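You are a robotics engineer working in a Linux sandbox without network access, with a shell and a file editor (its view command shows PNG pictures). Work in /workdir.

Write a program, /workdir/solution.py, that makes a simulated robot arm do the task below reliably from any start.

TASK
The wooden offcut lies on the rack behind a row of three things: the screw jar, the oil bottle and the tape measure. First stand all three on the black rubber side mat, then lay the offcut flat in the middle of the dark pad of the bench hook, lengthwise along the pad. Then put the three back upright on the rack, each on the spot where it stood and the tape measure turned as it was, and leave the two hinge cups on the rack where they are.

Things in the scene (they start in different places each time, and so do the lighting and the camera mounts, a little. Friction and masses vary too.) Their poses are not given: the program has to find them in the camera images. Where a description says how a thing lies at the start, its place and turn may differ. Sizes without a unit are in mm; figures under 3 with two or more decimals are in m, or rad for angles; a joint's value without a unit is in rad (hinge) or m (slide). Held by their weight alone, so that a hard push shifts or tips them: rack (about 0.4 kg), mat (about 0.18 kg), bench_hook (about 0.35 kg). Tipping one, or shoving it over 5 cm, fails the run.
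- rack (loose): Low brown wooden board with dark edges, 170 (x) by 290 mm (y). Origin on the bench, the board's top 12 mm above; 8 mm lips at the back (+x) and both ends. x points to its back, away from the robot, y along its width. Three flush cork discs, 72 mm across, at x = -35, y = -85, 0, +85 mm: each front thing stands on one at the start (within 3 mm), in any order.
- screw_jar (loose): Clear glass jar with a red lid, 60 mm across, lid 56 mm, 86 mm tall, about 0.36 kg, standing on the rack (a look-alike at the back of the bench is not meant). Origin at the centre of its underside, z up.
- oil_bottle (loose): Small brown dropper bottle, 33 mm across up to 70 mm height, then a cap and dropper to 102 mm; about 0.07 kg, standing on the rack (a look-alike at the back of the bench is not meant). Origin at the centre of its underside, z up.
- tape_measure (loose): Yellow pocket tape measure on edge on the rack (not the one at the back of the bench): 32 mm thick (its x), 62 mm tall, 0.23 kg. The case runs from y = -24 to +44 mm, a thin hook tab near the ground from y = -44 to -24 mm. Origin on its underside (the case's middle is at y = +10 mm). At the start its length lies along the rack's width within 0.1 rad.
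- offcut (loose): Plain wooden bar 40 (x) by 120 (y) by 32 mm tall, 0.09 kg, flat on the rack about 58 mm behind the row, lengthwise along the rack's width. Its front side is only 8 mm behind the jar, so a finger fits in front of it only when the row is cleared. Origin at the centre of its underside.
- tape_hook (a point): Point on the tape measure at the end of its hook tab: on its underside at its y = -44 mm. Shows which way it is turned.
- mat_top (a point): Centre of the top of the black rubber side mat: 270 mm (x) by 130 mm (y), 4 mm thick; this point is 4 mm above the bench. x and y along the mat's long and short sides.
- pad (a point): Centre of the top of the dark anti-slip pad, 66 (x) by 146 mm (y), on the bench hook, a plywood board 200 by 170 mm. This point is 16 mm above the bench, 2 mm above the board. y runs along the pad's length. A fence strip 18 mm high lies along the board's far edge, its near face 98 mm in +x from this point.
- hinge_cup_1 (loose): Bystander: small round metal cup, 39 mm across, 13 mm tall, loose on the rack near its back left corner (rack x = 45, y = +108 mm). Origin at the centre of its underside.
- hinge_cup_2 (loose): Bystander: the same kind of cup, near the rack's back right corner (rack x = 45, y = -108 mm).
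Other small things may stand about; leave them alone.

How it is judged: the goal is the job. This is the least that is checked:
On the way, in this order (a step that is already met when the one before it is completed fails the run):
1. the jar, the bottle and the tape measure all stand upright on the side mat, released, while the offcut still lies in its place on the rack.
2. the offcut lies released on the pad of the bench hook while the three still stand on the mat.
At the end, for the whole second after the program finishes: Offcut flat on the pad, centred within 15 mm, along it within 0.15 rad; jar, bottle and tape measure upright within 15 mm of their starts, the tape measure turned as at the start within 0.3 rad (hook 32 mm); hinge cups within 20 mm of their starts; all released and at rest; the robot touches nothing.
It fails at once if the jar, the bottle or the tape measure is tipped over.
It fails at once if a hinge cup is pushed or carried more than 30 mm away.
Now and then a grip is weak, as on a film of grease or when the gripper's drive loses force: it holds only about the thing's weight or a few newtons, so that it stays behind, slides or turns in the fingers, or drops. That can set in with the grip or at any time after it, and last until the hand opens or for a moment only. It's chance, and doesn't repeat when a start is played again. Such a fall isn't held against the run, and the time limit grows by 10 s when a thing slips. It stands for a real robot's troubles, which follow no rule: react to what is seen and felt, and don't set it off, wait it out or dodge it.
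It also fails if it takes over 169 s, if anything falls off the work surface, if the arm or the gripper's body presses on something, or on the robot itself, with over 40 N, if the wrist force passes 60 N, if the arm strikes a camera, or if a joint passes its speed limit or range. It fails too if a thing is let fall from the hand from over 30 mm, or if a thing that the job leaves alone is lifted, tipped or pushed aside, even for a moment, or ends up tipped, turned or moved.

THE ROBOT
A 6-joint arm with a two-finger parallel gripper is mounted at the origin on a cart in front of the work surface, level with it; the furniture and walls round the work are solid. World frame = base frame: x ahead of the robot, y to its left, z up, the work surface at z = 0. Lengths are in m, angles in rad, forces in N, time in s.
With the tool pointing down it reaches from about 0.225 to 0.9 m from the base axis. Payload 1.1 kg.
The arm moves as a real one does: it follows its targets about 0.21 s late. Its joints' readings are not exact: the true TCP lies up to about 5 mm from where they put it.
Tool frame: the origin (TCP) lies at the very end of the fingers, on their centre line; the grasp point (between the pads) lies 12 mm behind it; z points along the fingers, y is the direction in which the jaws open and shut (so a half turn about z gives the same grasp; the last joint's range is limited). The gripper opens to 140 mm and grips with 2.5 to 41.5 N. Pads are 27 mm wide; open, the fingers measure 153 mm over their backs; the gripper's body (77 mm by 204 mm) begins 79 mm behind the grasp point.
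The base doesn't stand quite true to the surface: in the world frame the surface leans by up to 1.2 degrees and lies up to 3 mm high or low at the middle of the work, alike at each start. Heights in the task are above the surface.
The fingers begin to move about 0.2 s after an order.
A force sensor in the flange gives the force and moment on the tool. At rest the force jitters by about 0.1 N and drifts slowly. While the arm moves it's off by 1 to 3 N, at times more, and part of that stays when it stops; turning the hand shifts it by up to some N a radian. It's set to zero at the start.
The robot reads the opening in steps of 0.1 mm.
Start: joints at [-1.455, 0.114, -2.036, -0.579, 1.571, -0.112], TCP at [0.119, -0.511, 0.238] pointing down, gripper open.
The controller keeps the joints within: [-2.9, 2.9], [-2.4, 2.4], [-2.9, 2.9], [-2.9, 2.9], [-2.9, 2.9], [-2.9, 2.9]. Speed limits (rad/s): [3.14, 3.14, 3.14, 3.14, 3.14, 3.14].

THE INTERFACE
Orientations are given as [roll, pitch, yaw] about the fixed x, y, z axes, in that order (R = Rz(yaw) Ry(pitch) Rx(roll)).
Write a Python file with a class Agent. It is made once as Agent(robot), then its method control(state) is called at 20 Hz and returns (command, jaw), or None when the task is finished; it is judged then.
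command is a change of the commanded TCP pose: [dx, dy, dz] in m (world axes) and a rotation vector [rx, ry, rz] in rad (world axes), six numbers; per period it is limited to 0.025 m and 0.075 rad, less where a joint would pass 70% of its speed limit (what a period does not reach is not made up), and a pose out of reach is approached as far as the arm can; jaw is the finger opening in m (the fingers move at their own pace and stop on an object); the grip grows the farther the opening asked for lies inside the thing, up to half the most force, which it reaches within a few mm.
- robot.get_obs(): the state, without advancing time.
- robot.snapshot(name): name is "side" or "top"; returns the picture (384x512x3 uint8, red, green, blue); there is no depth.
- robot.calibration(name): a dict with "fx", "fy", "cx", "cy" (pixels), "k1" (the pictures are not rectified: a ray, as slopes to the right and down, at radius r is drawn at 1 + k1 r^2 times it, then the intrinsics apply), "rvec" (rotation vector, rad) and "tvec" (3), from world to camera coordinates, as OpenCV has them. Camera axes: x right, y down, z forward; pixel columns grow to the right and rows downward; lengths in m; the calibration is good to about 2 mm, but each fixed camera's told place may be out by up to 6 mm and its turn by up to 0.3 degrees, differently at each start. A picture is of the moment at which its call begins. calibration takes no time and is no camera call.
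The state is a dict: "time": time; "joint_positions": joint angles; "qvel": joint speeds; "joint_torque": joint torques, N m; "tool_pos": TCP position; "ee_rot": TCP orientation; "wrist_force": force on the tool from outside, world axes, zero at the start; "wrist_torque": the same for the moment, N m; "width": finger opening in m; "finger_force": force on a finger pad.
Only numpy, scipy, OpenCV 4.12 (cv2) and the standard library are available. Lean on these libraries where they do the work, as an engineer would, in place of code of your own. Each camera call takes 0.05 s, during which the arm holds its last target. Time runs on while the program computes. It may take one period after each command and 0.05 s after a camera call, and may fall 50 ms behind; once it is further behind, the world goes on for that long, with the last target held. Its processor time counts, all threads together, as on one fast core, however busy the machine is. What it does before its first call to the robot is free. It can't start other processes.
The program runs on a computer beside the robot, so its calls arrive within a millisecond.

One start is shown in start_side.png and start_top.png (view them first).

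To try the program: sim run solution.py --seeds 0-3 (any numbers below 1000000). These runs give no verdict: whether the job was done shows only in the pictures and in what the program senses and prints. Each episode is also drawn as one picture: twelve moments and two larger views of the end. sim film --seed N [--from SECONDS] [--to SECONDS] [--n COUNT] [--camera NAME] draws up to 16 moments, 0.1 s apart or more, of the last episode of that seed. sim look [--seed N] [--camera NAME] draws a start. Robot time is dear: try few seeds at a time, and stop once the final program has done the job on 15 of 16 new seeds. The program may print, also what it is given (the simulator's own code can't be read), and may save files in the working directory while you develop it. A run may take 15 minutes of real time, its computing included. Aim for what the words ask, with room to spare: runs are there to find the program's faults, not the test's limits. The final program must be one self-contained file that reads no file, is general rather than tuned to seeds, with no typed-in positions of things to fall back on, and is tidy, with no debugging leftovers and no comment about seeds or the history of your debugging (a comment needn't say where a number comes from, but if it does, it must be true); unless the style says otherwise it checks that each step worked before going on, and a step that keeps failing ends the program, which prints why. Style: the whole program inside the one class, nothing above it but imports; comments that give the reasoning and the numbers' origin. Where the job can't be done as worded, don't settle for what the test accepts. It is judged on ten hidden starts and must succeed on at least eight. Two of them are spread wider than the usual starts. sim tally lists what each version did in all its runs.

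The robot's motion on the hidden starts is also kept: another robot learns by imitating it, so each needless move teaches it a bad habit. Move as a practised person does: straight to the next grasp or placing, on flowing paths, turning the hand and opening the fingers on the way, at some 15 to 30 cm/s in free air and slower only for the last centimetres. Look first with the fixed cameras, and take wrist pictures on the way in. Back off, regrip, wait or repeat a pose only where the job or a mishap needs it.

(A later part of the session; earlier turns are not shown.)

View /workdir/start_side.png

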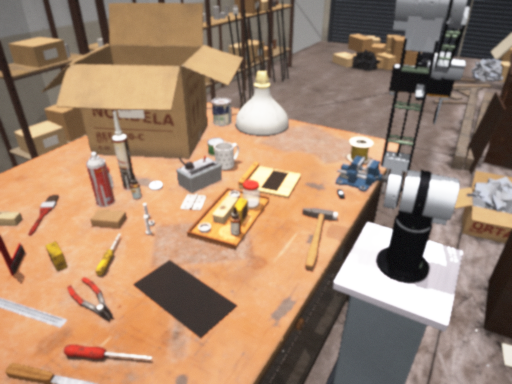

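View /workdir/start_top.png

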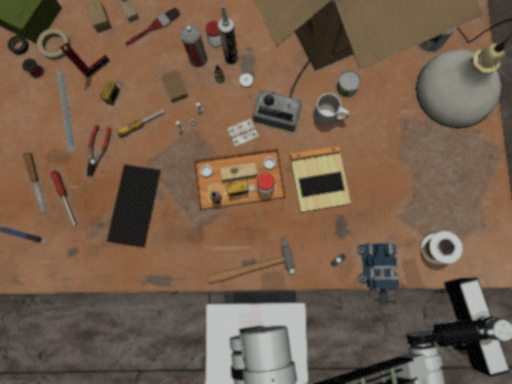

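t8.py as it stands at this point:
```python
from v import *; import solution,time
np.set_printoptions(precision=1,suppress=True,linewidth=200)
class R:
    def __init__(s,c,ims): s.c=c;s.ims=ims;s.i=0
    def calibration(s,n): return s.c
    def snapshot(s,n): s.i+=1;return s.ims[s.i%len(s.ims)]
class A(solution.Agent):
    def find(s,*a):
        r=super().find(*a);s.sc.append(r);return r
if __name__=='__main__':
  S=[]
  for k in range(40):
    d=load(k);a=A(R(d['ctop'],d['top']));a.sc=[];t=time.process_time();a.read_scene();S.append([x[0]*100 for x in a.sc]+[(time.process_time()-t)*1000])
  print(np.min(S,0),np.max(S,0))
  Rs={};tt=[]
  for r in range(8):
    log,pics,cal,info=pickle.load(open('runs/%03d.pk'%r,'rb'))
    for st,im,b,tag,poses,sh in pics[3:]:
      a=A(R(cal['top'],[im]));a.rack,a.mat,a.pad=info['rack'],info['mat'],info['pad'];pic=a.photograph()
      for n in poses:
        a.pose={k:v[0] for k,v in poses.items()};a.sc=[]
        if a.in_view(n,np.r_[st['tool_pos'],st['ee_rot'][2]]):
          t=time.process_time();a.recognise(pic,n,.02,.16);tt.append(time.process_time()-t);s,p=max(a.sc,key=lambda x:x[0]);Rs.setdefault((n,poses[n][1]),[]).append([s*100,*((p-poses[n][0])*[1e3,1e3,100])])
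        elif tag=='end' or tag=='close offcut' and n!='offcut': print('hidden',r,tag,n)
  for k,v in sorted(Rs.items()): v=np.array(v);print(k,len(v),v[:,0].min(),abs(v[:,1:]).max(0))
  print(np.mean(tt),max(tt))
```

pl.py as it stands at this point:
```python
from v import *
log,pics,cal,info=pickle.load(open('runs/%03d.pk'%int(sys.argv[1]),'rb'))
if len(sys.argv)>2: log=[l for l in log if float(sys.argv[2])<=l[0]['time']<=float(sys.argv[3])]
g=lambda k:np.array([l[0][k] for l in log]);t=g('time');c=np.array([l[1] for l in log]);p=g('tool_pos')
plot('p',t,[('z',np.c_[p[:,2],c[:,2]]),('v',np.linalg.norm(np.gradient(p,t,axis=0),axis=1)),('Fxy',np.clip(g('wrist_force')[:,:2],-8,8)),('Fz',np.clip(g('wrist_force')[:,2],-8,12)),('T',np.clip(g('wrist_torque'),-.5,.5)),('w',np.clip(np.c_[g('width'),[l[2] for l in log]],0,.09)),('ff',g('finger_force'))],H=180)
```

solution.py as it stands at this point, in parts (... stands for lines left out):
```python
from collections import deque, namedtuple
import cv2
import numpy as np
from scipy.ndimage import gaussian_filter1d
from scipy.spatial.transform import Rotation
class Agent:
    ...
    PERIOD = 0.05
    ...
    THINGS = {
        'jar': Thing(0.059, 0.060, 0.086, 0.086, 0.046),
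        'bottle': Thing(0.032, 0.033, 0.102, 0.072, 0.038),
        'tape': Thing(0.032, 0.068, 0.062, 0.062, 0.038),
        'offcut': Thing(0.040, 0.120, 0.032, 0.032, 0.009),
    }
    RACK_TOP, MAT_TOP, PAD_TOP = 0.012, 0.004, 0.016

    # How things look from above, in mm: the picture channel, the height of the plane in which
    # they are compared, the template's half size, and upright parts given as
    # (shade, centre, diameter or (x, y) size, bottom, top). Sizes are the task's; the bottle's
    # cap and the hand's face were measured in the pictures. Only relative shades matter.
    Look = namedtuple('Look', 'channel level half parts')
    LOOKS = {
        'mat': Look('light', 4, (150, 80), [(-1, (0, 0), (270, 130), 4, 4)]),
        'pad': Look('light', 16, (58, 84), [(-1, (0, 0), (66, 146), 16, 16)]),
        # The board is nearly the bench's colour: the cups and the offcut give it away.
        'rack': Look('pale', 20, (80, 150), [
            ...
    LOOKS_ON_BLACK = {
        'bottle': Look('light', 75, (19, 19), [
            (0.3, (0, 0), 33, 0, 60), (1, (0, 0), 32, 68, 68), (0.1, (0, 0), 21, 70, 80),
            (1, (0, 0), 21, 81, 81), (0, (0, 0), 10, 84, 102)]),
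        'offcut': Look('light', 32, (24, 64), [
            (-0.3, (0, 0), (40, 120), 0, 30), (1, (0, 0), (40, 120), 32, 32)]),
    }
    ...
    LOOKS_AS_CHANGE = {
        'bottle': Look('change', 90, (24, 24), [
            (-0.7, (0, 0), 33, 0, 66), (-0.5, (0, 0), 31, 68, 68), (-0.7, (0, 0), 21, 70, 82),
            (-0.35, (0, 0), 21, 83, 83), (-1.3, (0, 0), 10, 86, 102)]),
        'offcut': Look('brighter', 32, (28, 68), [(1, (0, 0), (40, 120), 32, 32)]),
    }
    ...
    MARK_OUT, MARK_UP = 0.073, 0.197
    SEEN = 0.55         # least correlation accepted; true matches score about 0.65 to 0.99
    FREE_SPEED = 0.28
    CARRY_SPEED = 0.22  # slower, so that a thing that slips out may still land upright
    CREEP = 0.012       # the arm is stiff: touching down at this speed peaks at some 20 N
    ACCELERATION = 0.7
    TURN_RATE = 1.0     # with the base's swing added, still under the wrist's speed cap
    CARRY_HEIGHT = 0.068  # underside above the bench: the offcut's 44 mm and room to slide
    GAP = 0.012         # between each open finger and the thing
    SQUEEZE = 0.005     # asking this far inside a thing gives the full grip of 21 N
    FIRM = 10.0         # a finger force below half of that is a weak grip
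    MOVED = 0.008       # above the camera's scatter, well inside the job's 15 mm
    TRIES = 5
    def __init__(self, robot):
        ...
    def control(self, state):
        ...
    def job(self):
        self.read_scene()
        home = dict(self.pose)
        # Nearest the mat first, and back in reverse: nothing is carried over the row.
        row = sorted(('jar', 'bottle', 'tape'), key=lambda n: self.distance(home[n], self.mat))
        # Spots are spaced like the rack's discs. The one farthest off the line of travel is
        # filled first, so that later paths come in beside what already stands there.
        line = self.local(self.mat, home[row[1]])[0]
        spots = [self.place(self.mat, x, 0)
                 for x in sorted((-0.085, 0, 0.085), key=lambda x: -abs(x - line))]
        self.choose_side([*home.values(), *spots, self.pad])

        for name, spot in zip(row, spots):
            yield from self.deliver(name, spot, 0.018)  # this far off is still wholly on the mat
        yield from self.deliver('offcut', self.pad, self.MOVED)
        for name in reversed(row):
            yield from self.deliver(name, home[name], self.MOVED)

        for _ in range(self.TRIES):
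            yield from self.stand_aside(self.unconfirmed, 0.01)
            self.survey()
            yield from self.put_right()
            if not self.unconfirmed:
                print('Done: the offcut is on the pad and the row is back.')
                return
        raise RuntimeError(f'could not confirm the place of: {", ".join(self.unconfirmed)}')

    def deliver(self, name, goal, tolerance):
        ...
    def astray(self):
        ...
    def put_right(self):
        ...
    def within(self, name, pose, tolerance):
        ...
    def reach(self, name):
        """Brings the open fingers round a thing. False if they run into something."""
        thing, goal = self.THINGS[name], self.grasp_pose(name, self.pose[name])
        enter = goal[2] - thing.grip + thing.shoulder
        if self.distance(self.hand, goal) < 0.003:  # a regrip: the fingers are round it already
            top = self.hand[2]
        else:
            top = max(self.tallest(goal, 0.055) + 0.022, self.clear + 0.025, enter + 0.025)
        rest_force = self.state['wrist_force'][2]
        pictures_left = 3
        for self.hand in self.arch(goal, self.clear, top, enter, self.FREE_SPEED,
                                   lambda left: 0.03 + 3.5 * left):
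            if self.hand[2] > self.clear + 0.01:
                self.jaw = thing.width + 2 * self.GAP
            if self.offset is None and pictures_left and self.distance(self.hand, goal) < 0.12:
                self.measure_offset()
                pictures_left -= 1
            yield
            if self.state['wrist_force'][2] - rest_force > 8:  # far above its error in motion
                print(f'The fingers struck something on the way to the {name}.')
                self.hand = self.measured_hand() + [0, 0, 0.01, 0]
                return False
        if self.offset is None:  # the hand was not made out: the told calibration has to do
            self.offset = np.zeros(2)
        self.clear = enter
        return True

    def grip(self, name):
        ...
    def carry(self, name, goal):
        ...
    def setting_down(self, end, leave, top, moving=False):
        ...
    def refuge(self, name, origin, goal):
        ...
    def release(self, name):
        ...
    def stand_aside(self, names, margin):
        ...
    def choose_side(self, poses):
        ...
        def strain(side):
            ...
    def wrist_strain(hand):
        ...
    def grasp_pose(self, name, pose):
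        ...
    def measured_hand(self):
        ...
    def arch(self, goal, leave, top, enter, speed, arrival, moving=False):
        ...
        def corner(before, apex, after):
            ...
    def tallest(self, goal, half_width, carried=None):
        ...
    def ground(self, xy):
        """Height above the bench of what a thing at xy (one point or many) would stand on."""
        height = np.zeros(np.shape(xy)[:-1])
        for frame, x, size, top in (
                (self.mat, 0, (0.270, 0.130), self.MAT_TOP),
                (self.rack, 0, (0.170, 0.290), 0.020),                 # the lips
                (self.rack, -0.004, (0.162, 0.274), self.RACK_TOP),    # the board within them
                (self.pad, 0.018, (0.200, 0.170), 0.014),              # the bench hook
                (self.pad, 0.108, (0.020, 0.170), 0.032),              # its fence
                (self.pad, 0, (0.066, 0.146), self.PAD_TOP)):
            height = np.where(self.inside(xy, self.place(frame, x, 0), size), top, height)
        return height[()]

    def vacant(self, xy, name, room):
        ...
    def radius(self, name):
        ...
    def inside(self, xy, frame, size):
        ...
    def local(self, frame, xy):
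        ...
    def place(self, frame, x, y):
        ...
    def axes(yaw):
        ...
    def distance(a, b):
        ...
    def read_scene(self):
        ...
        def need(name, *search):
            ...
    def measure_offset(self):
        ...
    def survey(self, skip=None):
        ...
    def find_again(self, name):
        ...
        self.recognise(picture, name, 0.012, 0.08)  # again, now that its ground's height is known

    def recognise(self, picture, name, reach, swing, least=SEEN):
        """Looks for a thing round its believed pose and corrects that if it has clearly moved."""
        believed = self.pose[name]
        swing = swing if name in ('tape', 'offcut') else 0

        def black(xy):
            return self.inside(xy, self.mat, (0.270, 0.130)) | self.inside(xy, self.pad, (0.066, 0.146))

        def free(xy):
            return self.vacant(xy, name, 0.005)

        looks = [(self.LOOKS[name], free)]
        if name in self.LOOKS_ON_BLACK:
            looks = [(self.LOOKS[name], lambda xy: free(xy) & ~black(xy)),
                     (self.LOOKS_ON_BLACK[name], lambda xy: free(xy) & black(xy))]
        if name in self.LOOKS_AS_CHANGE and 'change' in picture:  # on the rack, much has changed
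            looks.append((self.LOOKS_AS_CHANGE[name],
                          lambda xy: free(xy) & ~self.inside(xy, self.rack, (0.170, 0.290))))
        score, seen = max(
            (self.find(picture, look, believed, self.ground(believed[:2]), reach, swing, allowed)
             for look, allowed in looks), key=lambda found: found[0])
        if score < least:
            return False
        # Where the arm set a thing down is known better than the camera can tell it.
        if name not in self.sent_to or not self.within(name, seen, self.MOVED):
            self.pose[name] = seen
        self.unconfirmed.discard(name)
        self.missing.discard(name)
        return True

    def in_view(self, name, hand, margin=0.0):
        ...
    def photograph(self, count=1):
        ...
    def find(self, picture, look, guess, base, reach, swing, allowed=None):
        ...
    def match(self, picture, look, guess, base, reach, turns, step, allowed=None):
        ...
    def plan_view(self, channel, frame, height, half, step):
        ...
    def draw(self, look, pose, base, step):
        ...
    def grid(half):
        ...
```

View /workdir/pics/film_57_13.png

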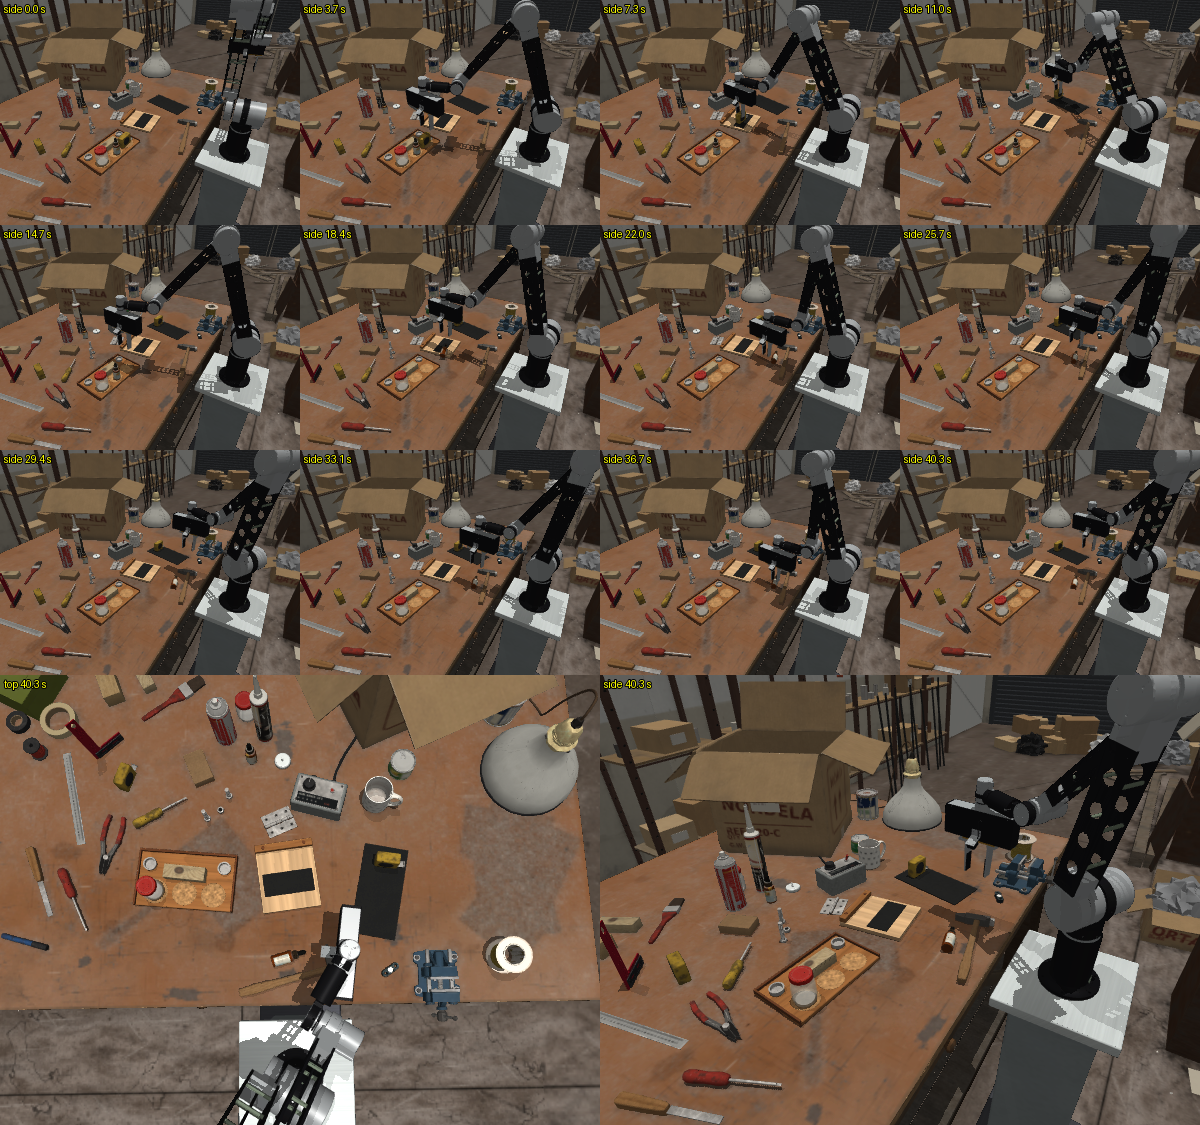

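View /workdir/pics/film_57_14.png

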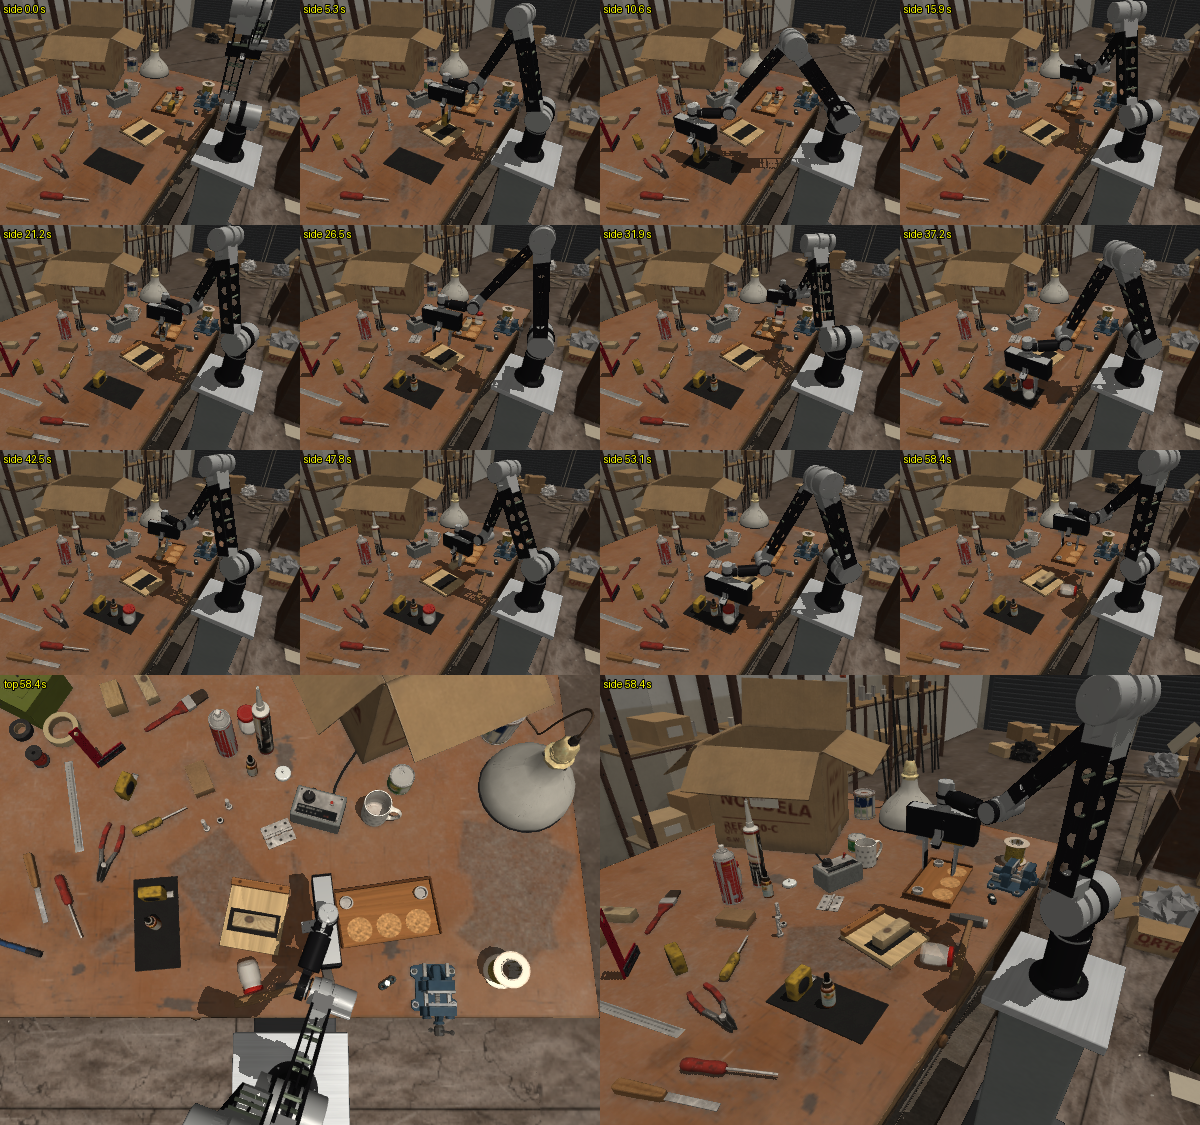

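```bash
cd /workdir; python3 - <<'E'
s=open('solution.py').read()
a=s.index("        def black(xy):");b=s.index("        if score < least:")
s=s[:a]+'''        def black(xy):
            return self.inside(xy, self.mat, (0.270, 0.130)) | self.inside(xy, self.pad, (0.066, 0.146))

        def rack(xy):
            return self.inside(xy, self.rack, (0.170, 0.290))

        # Red and yellow tell anywhere. The dull things need a look to suit the background.
        looks = [(self.LOOKS[name], lambda xy: True)]
        if name in self.LOOKS_ON_BLACK:
            looks = [(self.LOOKS[name], rack), (self.LOOKS_ON_BLACK[name], black)]
            if 'change' in picture:
                looks.append((self.LOOKS_AS_CHANGE[name], lambda xy: ~rack(xy)))
        found = [self.find(picture, look, believed, self.ground(believed[:2]), reach, swing,
                           lambda xy: suits(xy) & self.vacant(xy, name, 0.005))
                 for look, suits in looks]
        score, seen = max(found, key=lambda match: match[0])
'''+s[b:]
open('solution.py','w').write(s)
E
python3 mk.py '{4:(1.5,.12,.002)}'; cat >> dev.py <<'E'
B2=Agent
class Agent(B2):
    def __init__(s,r): super().__init__(r);s.side=np.pi/2
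    def setting_down(s,end,*a,**k):
        e=end.copy()
        if s.n in(1,3): e[2]-=.02;print('EARLY')
        if s.n==2: e[1]+=.013;print('OFF on mat')
        if s.n==4: e[0]+=.003;e[1]+=.016;e[3]+=.1;print('OFF')
        if s.n==9: e[0]-=.013;print('OFF')
        return super().setting_down(e,*a,**k)
E
sim run dev.py --seeds 15-16
```

```text
seed 15: ran (73.03 s, 0.13 s of it while the program computed)
  peaks (forces smoothed over 0.04 s; joint_speed as a share of its limit): {'wrist_N': 39.94, 'joint_speed': 0.24}
  printed:
    offset [-0.8  0.6]
    EARLY
    7.2 tape placed dz -0.1
    OFF on mat
    13.8 jar placed dz 1.5
    EARLY
    20.2 bottle placed dz 1.8
    OFF
    27.2 offcut placed dz -0.6
        see offcut 0.02 0.73[4, 14, 9]
    The offcut is off its place: moving it again.
    INJECT offcut (1.5, 0.12, 0.002)
    The grip on the offcut went weak: setting it down.
    39.0 offcut parked dz 4.2
    42.1 offcut placed dz 0.8
    50.5 bottle placed dz 0.1
        see offcut 0.02 0.84[2, 1, 0]
        see bottle 0.02 0.89[2, 0, 0]
    57.4 jar placed dz 1.0
        see offcut 0.02 0.84[2, 1, -1]
        see bottle 0.02 0.89[1, 0, 0]
        see jar 0.02 0.99[1, -1, 0]
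    OFF
    63.7 tape placed dz 1.2
        see offcut 0.02 0.84[2, 1, -1]
        see tape 0.02 0.91[-14, 0, 1]
    The tape is off its place: moving it again.
        see offcut 0.02 0.84[2, 1, -1]
        see bottle 0.02 0.90[1, 0, 0]
    69.7 tape placed dz 1.3
        see offcut 0.02 0.84[2, 1, -1]
        see tape 0.02 0.89[0, 0, -1]
    Done: the offcut is on the pad and the row is back.
    log 17
seed 16: ran (79.78 s, 0.17 s of it while the program computed)
  peaks (forces smoothed over 0.04 s; joint_speed as a share of its limit): {'wrist_N': 37.11, 'joint_speed': 0.22}
  printed:
    offset [1.3 2.7]
    EARLY
    8.7 bottle placed dz -0.2
    OFF on mat
    17.7 jar placed dz 0.5
    EARLY
    26.4 tape placed dz -0.1
    OFF
    34.1 offcut placed dz 0.4
        see offcut 0.02 0.66[2, 9, 9]
    The offcut is off its place: moving it again.
    INJECT offcut (1.5, 0.12, 0.002)
    The grip on the offcut went weak: setting it down.
    42.1 offcut parked dz 3.7
    45.1 offcut placed dz 0.8
    52.8 tape placed dz 2.6
        see offcut 0.02 0.84[0, 2, -2]
        see tape 0.02 0.93[-2, 0, -2]
    61.8 jar placed dz 1.8
        see offcut 0.02 0.85[0, 2, -2]
        see tape 0.02 0.93[-2, 0, -2]
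        see jar 0.02 0.96[0, 1, 0]
    OFF
    70.2 bottle placed dz 2.4
        see tape 0.02 0.93[-2, 0, -2]
        see jar 0.02 0.96[0, 1, 0]
        see bottle 0.02 0.92[-14, 1, 0]
    The bottle is off its place: moving it again.
        see offcut 0.02 0.85[0, 2, -2]
        see tape 0.02 0.93[-2, 0, -1]
    76.4 bottle placed dz 1.3
        see tape 0.02 0.93[-2, 0, -2]
        see jar 0.02 0.96[0, 1, 0]
        see bottle 0.02 0.93[-2, 1, 0]
    Done: the offcut is on the pad and the row is back.
    log 16
seed 15 drawn, picture: /workdir/pics/film_59_15.png
seed 16 drawn, picture: /workdir/pics/film_59_16.png
2 run
```

```bash
cd /workdir; python3 - <<'E'
s=open('solution.py').read()
def rep(a,b):
    global s
    assert s.count(a)==1,a
    s=s.replace(a,b)
rep("cap and the hand's face were measured in the pictures.","cap and the hand's face were read off the pictures.")
rep("# this far off is still wholly on the mat","# this far off it still stands on the mat")
rep('''would stand on."""''','''would stand on.
        Sizes are the task's; the widths of lips and fence were read off the pictures."""''')
rep("""        if self.offset is None:  # the hand was not made out: the told calibration has to do
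""","""        if self.offset is None:
            print('The hand was not made out in the picture: relying on the told calibration.')
""")
open('solution.py','w').write(s)
E
cat > t9.py <<'E'
from t8 import *
rng=np.random.default_rng(0);W=[];bad=0
for k in range(40):
    d=load(k);a=A(R(d['ctop'],d['top']));a.sc=[];a.read_scene();ref=np.array([x[1] for x in a.sc])
    for j in range(4):
        g=[.5,.7,1.25,1.5][j]*np.exp(rng.uniform(-.13,.13,3))
        ims=[np.clip(i*g+rng.normal(0,2,i.shape),0,255).astype(np.uint8) for i in d['top']]
        b=A(R(d['ctop'],ims));b.sc=[]
        try:b.read_scene()
        except RuntimeError as e: print(k,g,e);continue
        e=np.array([x[1] for x in b.sc])-ref;W.append([np.hypot(e[:,0],e[:,1])*1e3,[x[0]*100 for x in b.sc]])
        if W[-1][0].max()>5: print(k,g,W[-1])
W=np.array(W);print('max shift',W[:,0].max(0),'min score',W[:,1].min(0))
# first moves and transfers to extreme places
a.applied_offset=np.zeros(2)
for x in(.3,.45,.7):
  for y in(-.52,0,.52):
    for yaw in(-.45,.45):
      a.side=-np.pi/2;a.hand=np.array([.119,-.511,.238,-1.343]);p=np.array([x,y,yaw]);a.choose_side([p])
      P=np.array(a.arch(np.r_[x,y,.05,yaw+a.side],0,.13,.1,.28,lambda l:.03+3.5*l))
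      q6=np.arctan2(P[:,1],P[:,0])-.059/np.hypot(P[:,0],P[:,1])-P[:,3]
      print((x,y,yaw),'side %.1f T %.1f rmin %.3f q6 %.2f q6rate %.2f vmax %.2f'%(a.side,len(P)/20,np.hypot(P[:,0],P[:,1]).min(),abs(q6).max(),abs(np.diff(q6)).max()*20,np.linalg.norm(np.diff(P[:,:3],axis=0),axis=1).max()*20))
E
python3 t9.py; python3 pl.py 9; awk 'length>105' solution.py
```

View /workdir/pics/p.png

```text
max shift [0.1 1.  1.  1.4 1.7 4.2 2.3] min score [96.7 95.1 65.6 92.8 82.4 63.6 88.2]
(0.3, -0.52, -0.45) side -1.6 T 1.8 rmin 0.525 q6 0.87 q6rate 1.37 vmax 0.28
(0.3, -0.52, 0.45) side -1.6 T 1.6 rmin 0.525 q6 0.11 q6rate 0.18 vmax 0.28
(0.3, 0, -0.45) side -1.6 T 2.9 rmin 0.283 q6 1.82 q6rate 1.32 vmax 0.28
(0.3, 0, 0.45) side -1.6 T 2.9 rmin 0.283 q6 0.92 q6rate 0.90 vmax 0.28
(0.3, 0.52, -0.45) side 1.6 T 4.7 rmin 0.278 q6 0.23 q6rate 0.17 vmax 0.30
(0.3, 0.52, 0.45) side -1.6 T 4.7 rmin 0.278 q6 2.07 q6rate 0.93 vmax 0.30
(0.45, -0.52, -0.45) side -1.6 T 2.1 rmin 0.525 q6 1.08 q6rate 1.23 vmax 0.28
(0.45, -0.52, 0.45) side -1.6 T 2.1 rmin 0.525 q6 0.18 q6rate 0.33 vmax 0.28
(0.45, 0, -0.45) side -1.6 T 3.1 rmin 0.378 q6 1.89 q6rate 1.17 vmax 0.28
(0.45, 0, 0.45) side -1.6 T 3.1 rmin 0.378 q6 0.99 q6rate 0.60 vmax 0.28
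(0.45, 0.52, -0.45) side -1.6 T 4.8 rmin 0.279 q6 2.79 q6rate 1.27 vmax 0.28
(0.45, 0.52, 0.45) side -1.6 T 4.8 rmin 0.279 q6 1.89 q6rate 0.93 vmax 0.28
(0.7, -0.52, -0.45) side -1.6 T 3.0 rmin 0.525 q6 1.31 q6rate 0.85 vmax 0.28
(0.7, -0.52, 0.45) side -1.6 T 3.0 rmin 0.525 q6 0.41 q6rate 0.43 vmax 0.28
(0.7, 0, -0.45) side -1.6 T 3.7 rmin 0.462 q6 1.94 q6rate 0.95 vmax 0.28
(0.7, 0, 0.45) side -1.6 T 3.7 rmin 0.462 q6 1.04 q6rate 0.50 vmax 0.28
(0.7, 0.52, -0.45) side -1.6 T 5.2 rmin 0.355 q6 2.59 q6rate 1.01 vmax 0.28
(0.7, 0.52, 0.45) side -1.6 T 5.2 rmin 0.355 q6 1.69 q6rate 0.72 vmax 0.28
            np.r_[axes[:, 1], 0], np.r_[axes[:, 0], 0], np.r_[frame[:2] - axes @ half, height] - self.eye])
                    outside = np.maximum(np.abs(xy[..., 0]) - size[0] / 2, np.abs(xy[..., 1]) - size[1] / 2)
```

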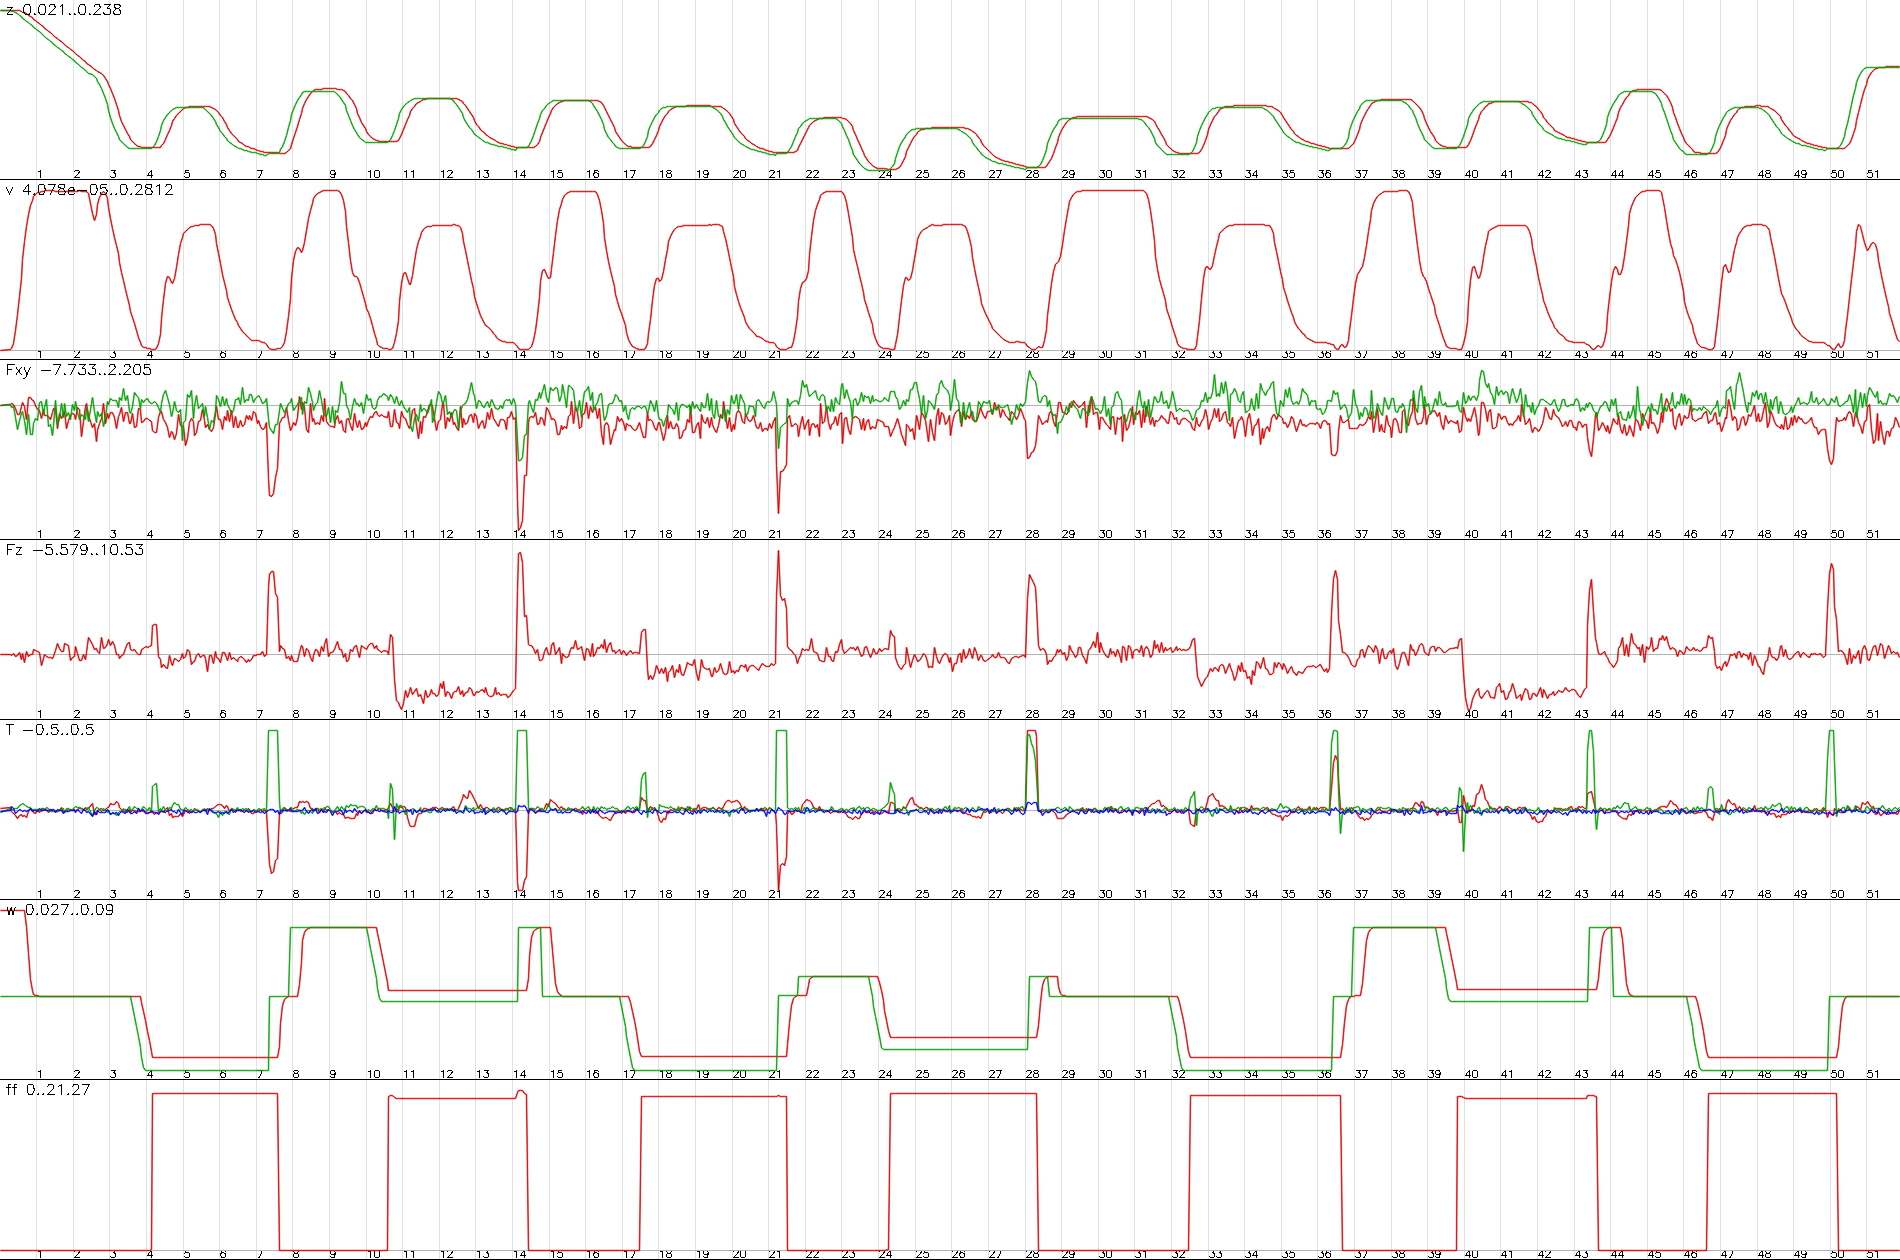

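```bash
cd /workdir; python3 - <<'E'
s=open('solution.py').read()
s=s.replace("""            np.r_[axes[:, 1], 0], np.r_[axes[:, 0], 0], np.r_[frame[:2] - axes @ half, height] - self.eye])""","""            np.r_[axes[:, 1], 0], np.r_[axes[:, 0], 0],
            np.r_[frame[:2] - axes @ half, height] - self.eye])""")
s=s.replace("""outside = np.maximum(np.abs(xy[..., 0]) - size[0] / 2, np.abs(xy[..., 1]) - size[1] / 2)""","""outside = np.maximum(abs(xy[..., 0]) - size[0] / 2, abs(xy[..., 1]) - size[1] / 2)""")
open('solution.py','w').write(s)
E
sim run solution.py --seeds 1000-1007 | grep -v -e printed:
```

```text
seed 1000: ran (61.08 s, 0.13 s of it while the program computed)
  peaks (forces smoothed over 0.04 s; joint_speed as a share of its limit): {'wrist_N': 14.3, 'joint_speed': 0.31}
    Done: the offcut is on the pad and the row is back.
seed 1001: ran (52.33 s, 0.12 s of it while the program computed)
  peaks (forces smoothed over 0.04 s; joint_speed as a share of its limit): {'wrist_N': 22.69, 'joint_speed': 0.28}
    Done: the offcut is on the pad and the row is back.
seed 1002: ran (50.68 s, 0.12 s of it while the program computed)
  peaks (forces smoothed over 0.04 s; joint_speed as a share of its limit): {'wrist_N': 18.73, 'joint_speed': 0.3}
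    Done: the offcut is on the pad and the row is back.
seed 1003: ran (50.37 s, 0.12 s of it while the program computed)
  peaks (forces smoothed over 0.04 s; joint_speed as a share of its limit): {'wrist_N': 15.04, 'joint_speed': 0.25}
    Done: the offcut is on the pad and the row is back.
seed 1004: ran (52.48 s, 0.12 s of it while the program computed)
  peaks (forces smoothed over 0.04 s; joint_speed as a share of its limit): {'wrist_N': 26.66, 'joint_speed': 0.33}
    Done: the offcut is on the pad and the row is back.
seed 1005: ran (54.27 s, 0.12 s of it while the program computed)
  peaks (forces smoothed over 0.04 s; joint_speed as a share of its limit): {'wrist_N': 25.02, 'joint_speed': 0.3}
    Done: the offcut is on the pad and the row is back.
seed 1006: ran (53.12 s, 0.12 s of it while the program computed)
  peaks (forces smoothed over 0.04 s; joint_speed as a share of its limit): {'wrist_N': 13.79, 'joint_speed': 0.29}
    Done: the offcut is on the pad and the row is back.
seed 1007: ran (54.41 s, 0.11 s of it while the program computed)
  peaks (forces smoothed over 0.04 s; joint_speed as a share of its limit): {'wrist_N': 9.99, 'joint_speed': 0.3}
    Done: the offcut is on the pad and the row is back.
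seed 1000 drawn, picture: /workdir/pics/film_67_1000.png
seed 1001 drawn, picture: /workdir/pics/film_67_1001.png
seed 1002 drawn, picture: /workdir/pics/film_67_1002.png
seed 1003 drawn, picture: /workdir/pics/film_67_1003.png
seed 1004 drawn, picture: /workdir/pics/film_67_1004.png
seed 1005 drawn, picture: /workdir/pics/film_67_1005.png
seed 1006 drawn, picture: /workdir/pics/film_67_1006.png
seed 1007 drawn, picture: /workdir/pics/film_67_1007.png
8 run
```

```bash
cd /workdir; sim run solution.py --seeds 1008-1015 | grep -v -e printed: -e drawn; sim tally; python3 - <<'E'
import cv2,glob,numpy as np
L=[cv2.resize(cv2.imread(glob.glob('pics/film_*_%d.png'%k)[-1])[675+135:675+305,90:490],None,fx=1.22,fy=1.22,interpolation=cv2.INTER_CUBIC) for k in range(1000,1016)]
cv2.imwrite('pics/m.png',np.vstack([np.hstack(L[i*4:i*4+4]) for i in range(4)]))
E
```

View /workdir/pics/m.png

```text
seed 1008: ran (55.23 s, 0.12 s of it while the program computed)
  peaks (forces smoothed over 0.04 s; joint_speed as a share of its limit): {'wrist_N': 9.46, 'joint_speed': 0.32}
    Done: the offcut is on the pad and the row is back.
seed 1009: ran (54.98 s, 0.12 s of it while the program computed)
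  peaks (forces smoothed over 0.04 s; joint_speed as a share of its limit): {'wrist_N': 21.12, 'joint_speed': 0.35}
    Done: the offcut is on the pad and the row is back.
seed 1010: ran (52.68 s, 0.12 s of it while the program computed)
  peaks (forces smoothed over 0.04 s; joint_speed as a share of its limit): {'wrist_N': 22.11, 'joint_speed': 0.26}
    Done: the offcut is on the pad and the row is back.
seed 1011: ran (54.97 s, 0.12 s of it while the program computed)
  peaks (forces smoothed over 0.04 s; joint_speed as a share of its limit): {'wrist_N': 10.98, 'joint_speed': 0.32}
    Done: the offcut is on the pad and the row is back.
seed 1012: ran (52.93 s, 0.12 s of it while the program computed)
  peaks (forces smoothed over 0.04 s; joint_speed as a share of its limit): {'wrist_N': 19.12, 'joint_speed': 0.25}
    Done: the offcut is on the pad and the row is back.
seed 1013: ran (49.28 s, 0.12 s of it while the program computed)
  peaks (forces smoothed over 0.04 s; joint_speed as a share of its limit): {'wrist_N': 17.53, 'joint_speed': 0.28}
    Done: the offcut is on the pad and the row is back.
seed 1014: ran (49.57 s, 0.12 s of it while the program computed)
  peaks (forces smoothed over 0.04 s; joint_speed as a share of its limit): {'wrist_N': 19.7, 'joint_speed': 0.21}
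    Done: the offcut is on the pad and the row is back.
seed 1015: ran (51.47 s, 0.12 s of it while the program computed)
  peaks (forces smoothed over 0.04 s; joint_speed as a share of its limit): {'wrist_N': 19.13, 'joint_speed': 0.29}
    Done: the offcut is on the pad and the row is back.
8 run
version 1, grab.py: 40 runs, on seeds 0-39; peak wrist force 0 N, highest fall 0 mm, largest shift of a thing to be left alone 0 mm
version 2, exp1.py: 1 runs, on seeds 0; peak wrist force 32 N, highest fall 0 mm, largest shift of a thing to be left alone 0 mm
version 3, v1.py: 2 runs, on seeds 0-1; peak wrist force 20 N, highest fall 0 mm, largest shift of a thing to be left alone 4 mm
version 4, v1.py: 6 runs, on seeds 2-7; peak wrist force 20 N, highest fall 0 mm, largest shift of a thing to be left alone 375 mm
version 5, dev.py: 4 runs, on seeds 8-11; peak wrist force 17 N, highest fall 0 mm, largest shift of a thing to be left alone 3 mm
version 6, dev.py: 1 runs, on seeds 12; peak wrist force 14 N, highest fall 0 mm, largest shift of a thing to be left alone 2 mm
version 7, dev.py: 1 runs, on seeds 13; peak wrist force 9 N, highest fall 31 mm, largest shift of a thing to be left alone 527 mm
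version 8, dev.py: 2 runs, on seeds 13-14; peak wrist force 13 N, highest fall 43 mm, largest shift of a thing to be left alone 682 mm
version 9, dev.py: 2 runs, on seeds 15-16; peak wrist force 40 N, highest fall 1 mm, largest shift of a thing to be left alone 3 mm
version 10, solution.py as it stands: 16 runs, on seeds 1000-1015; peak wrist force 27 N, highest fall 0 mm, largest shift of a thing to be left alone 6 mm
```

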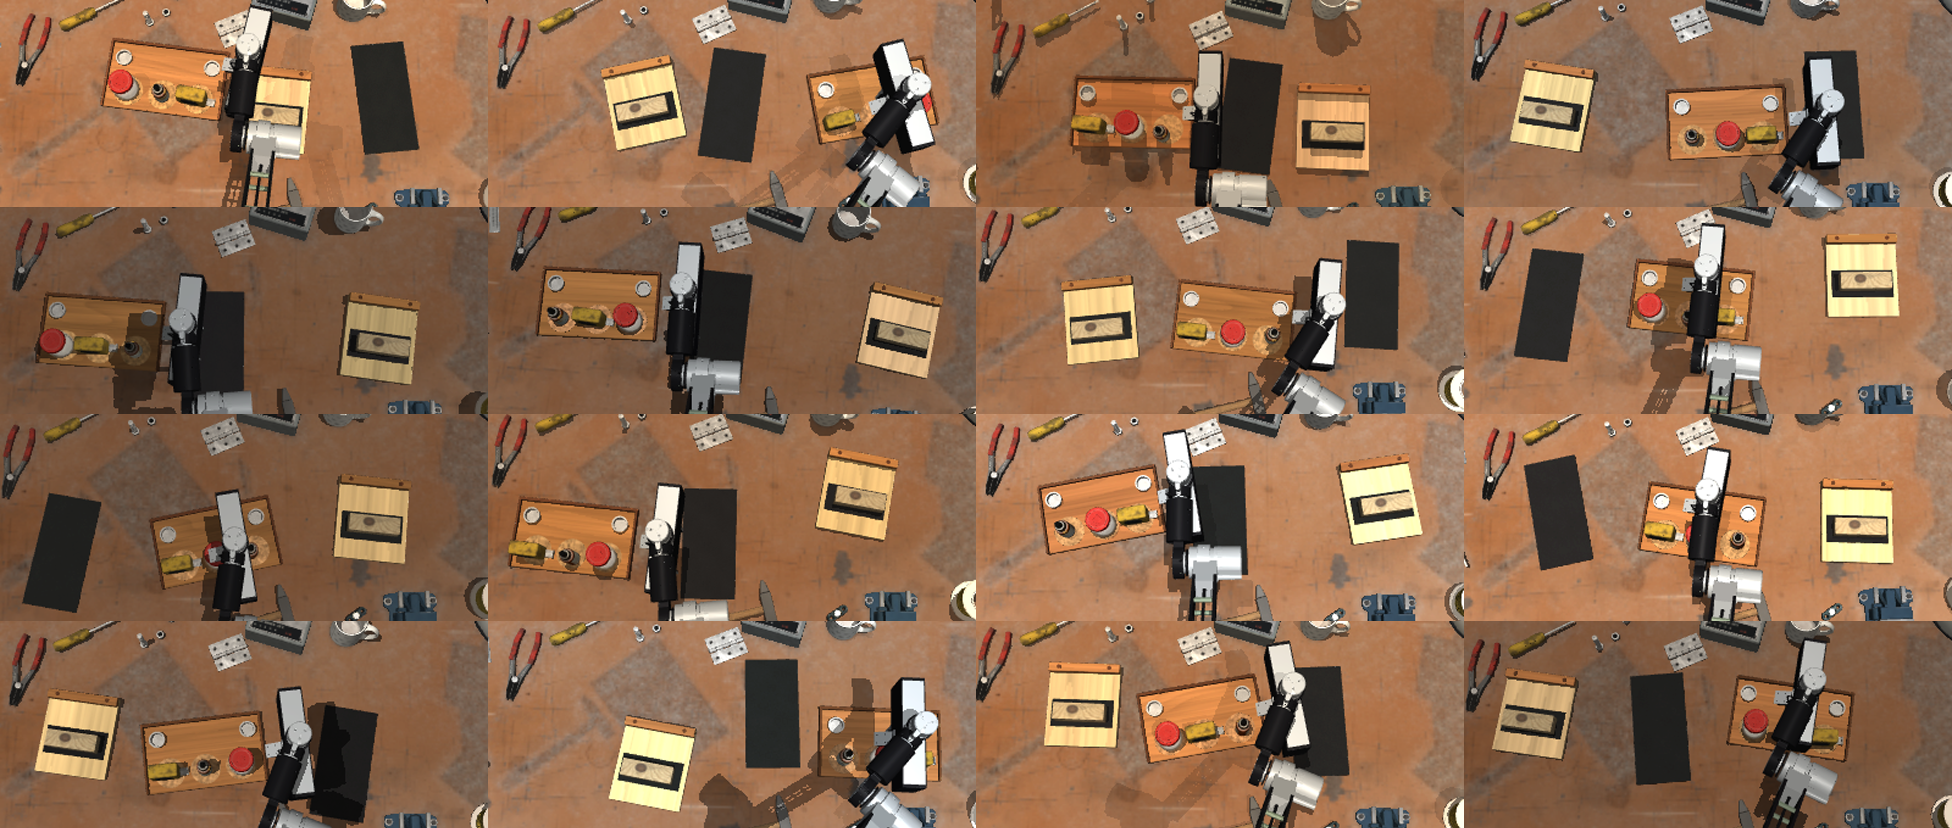

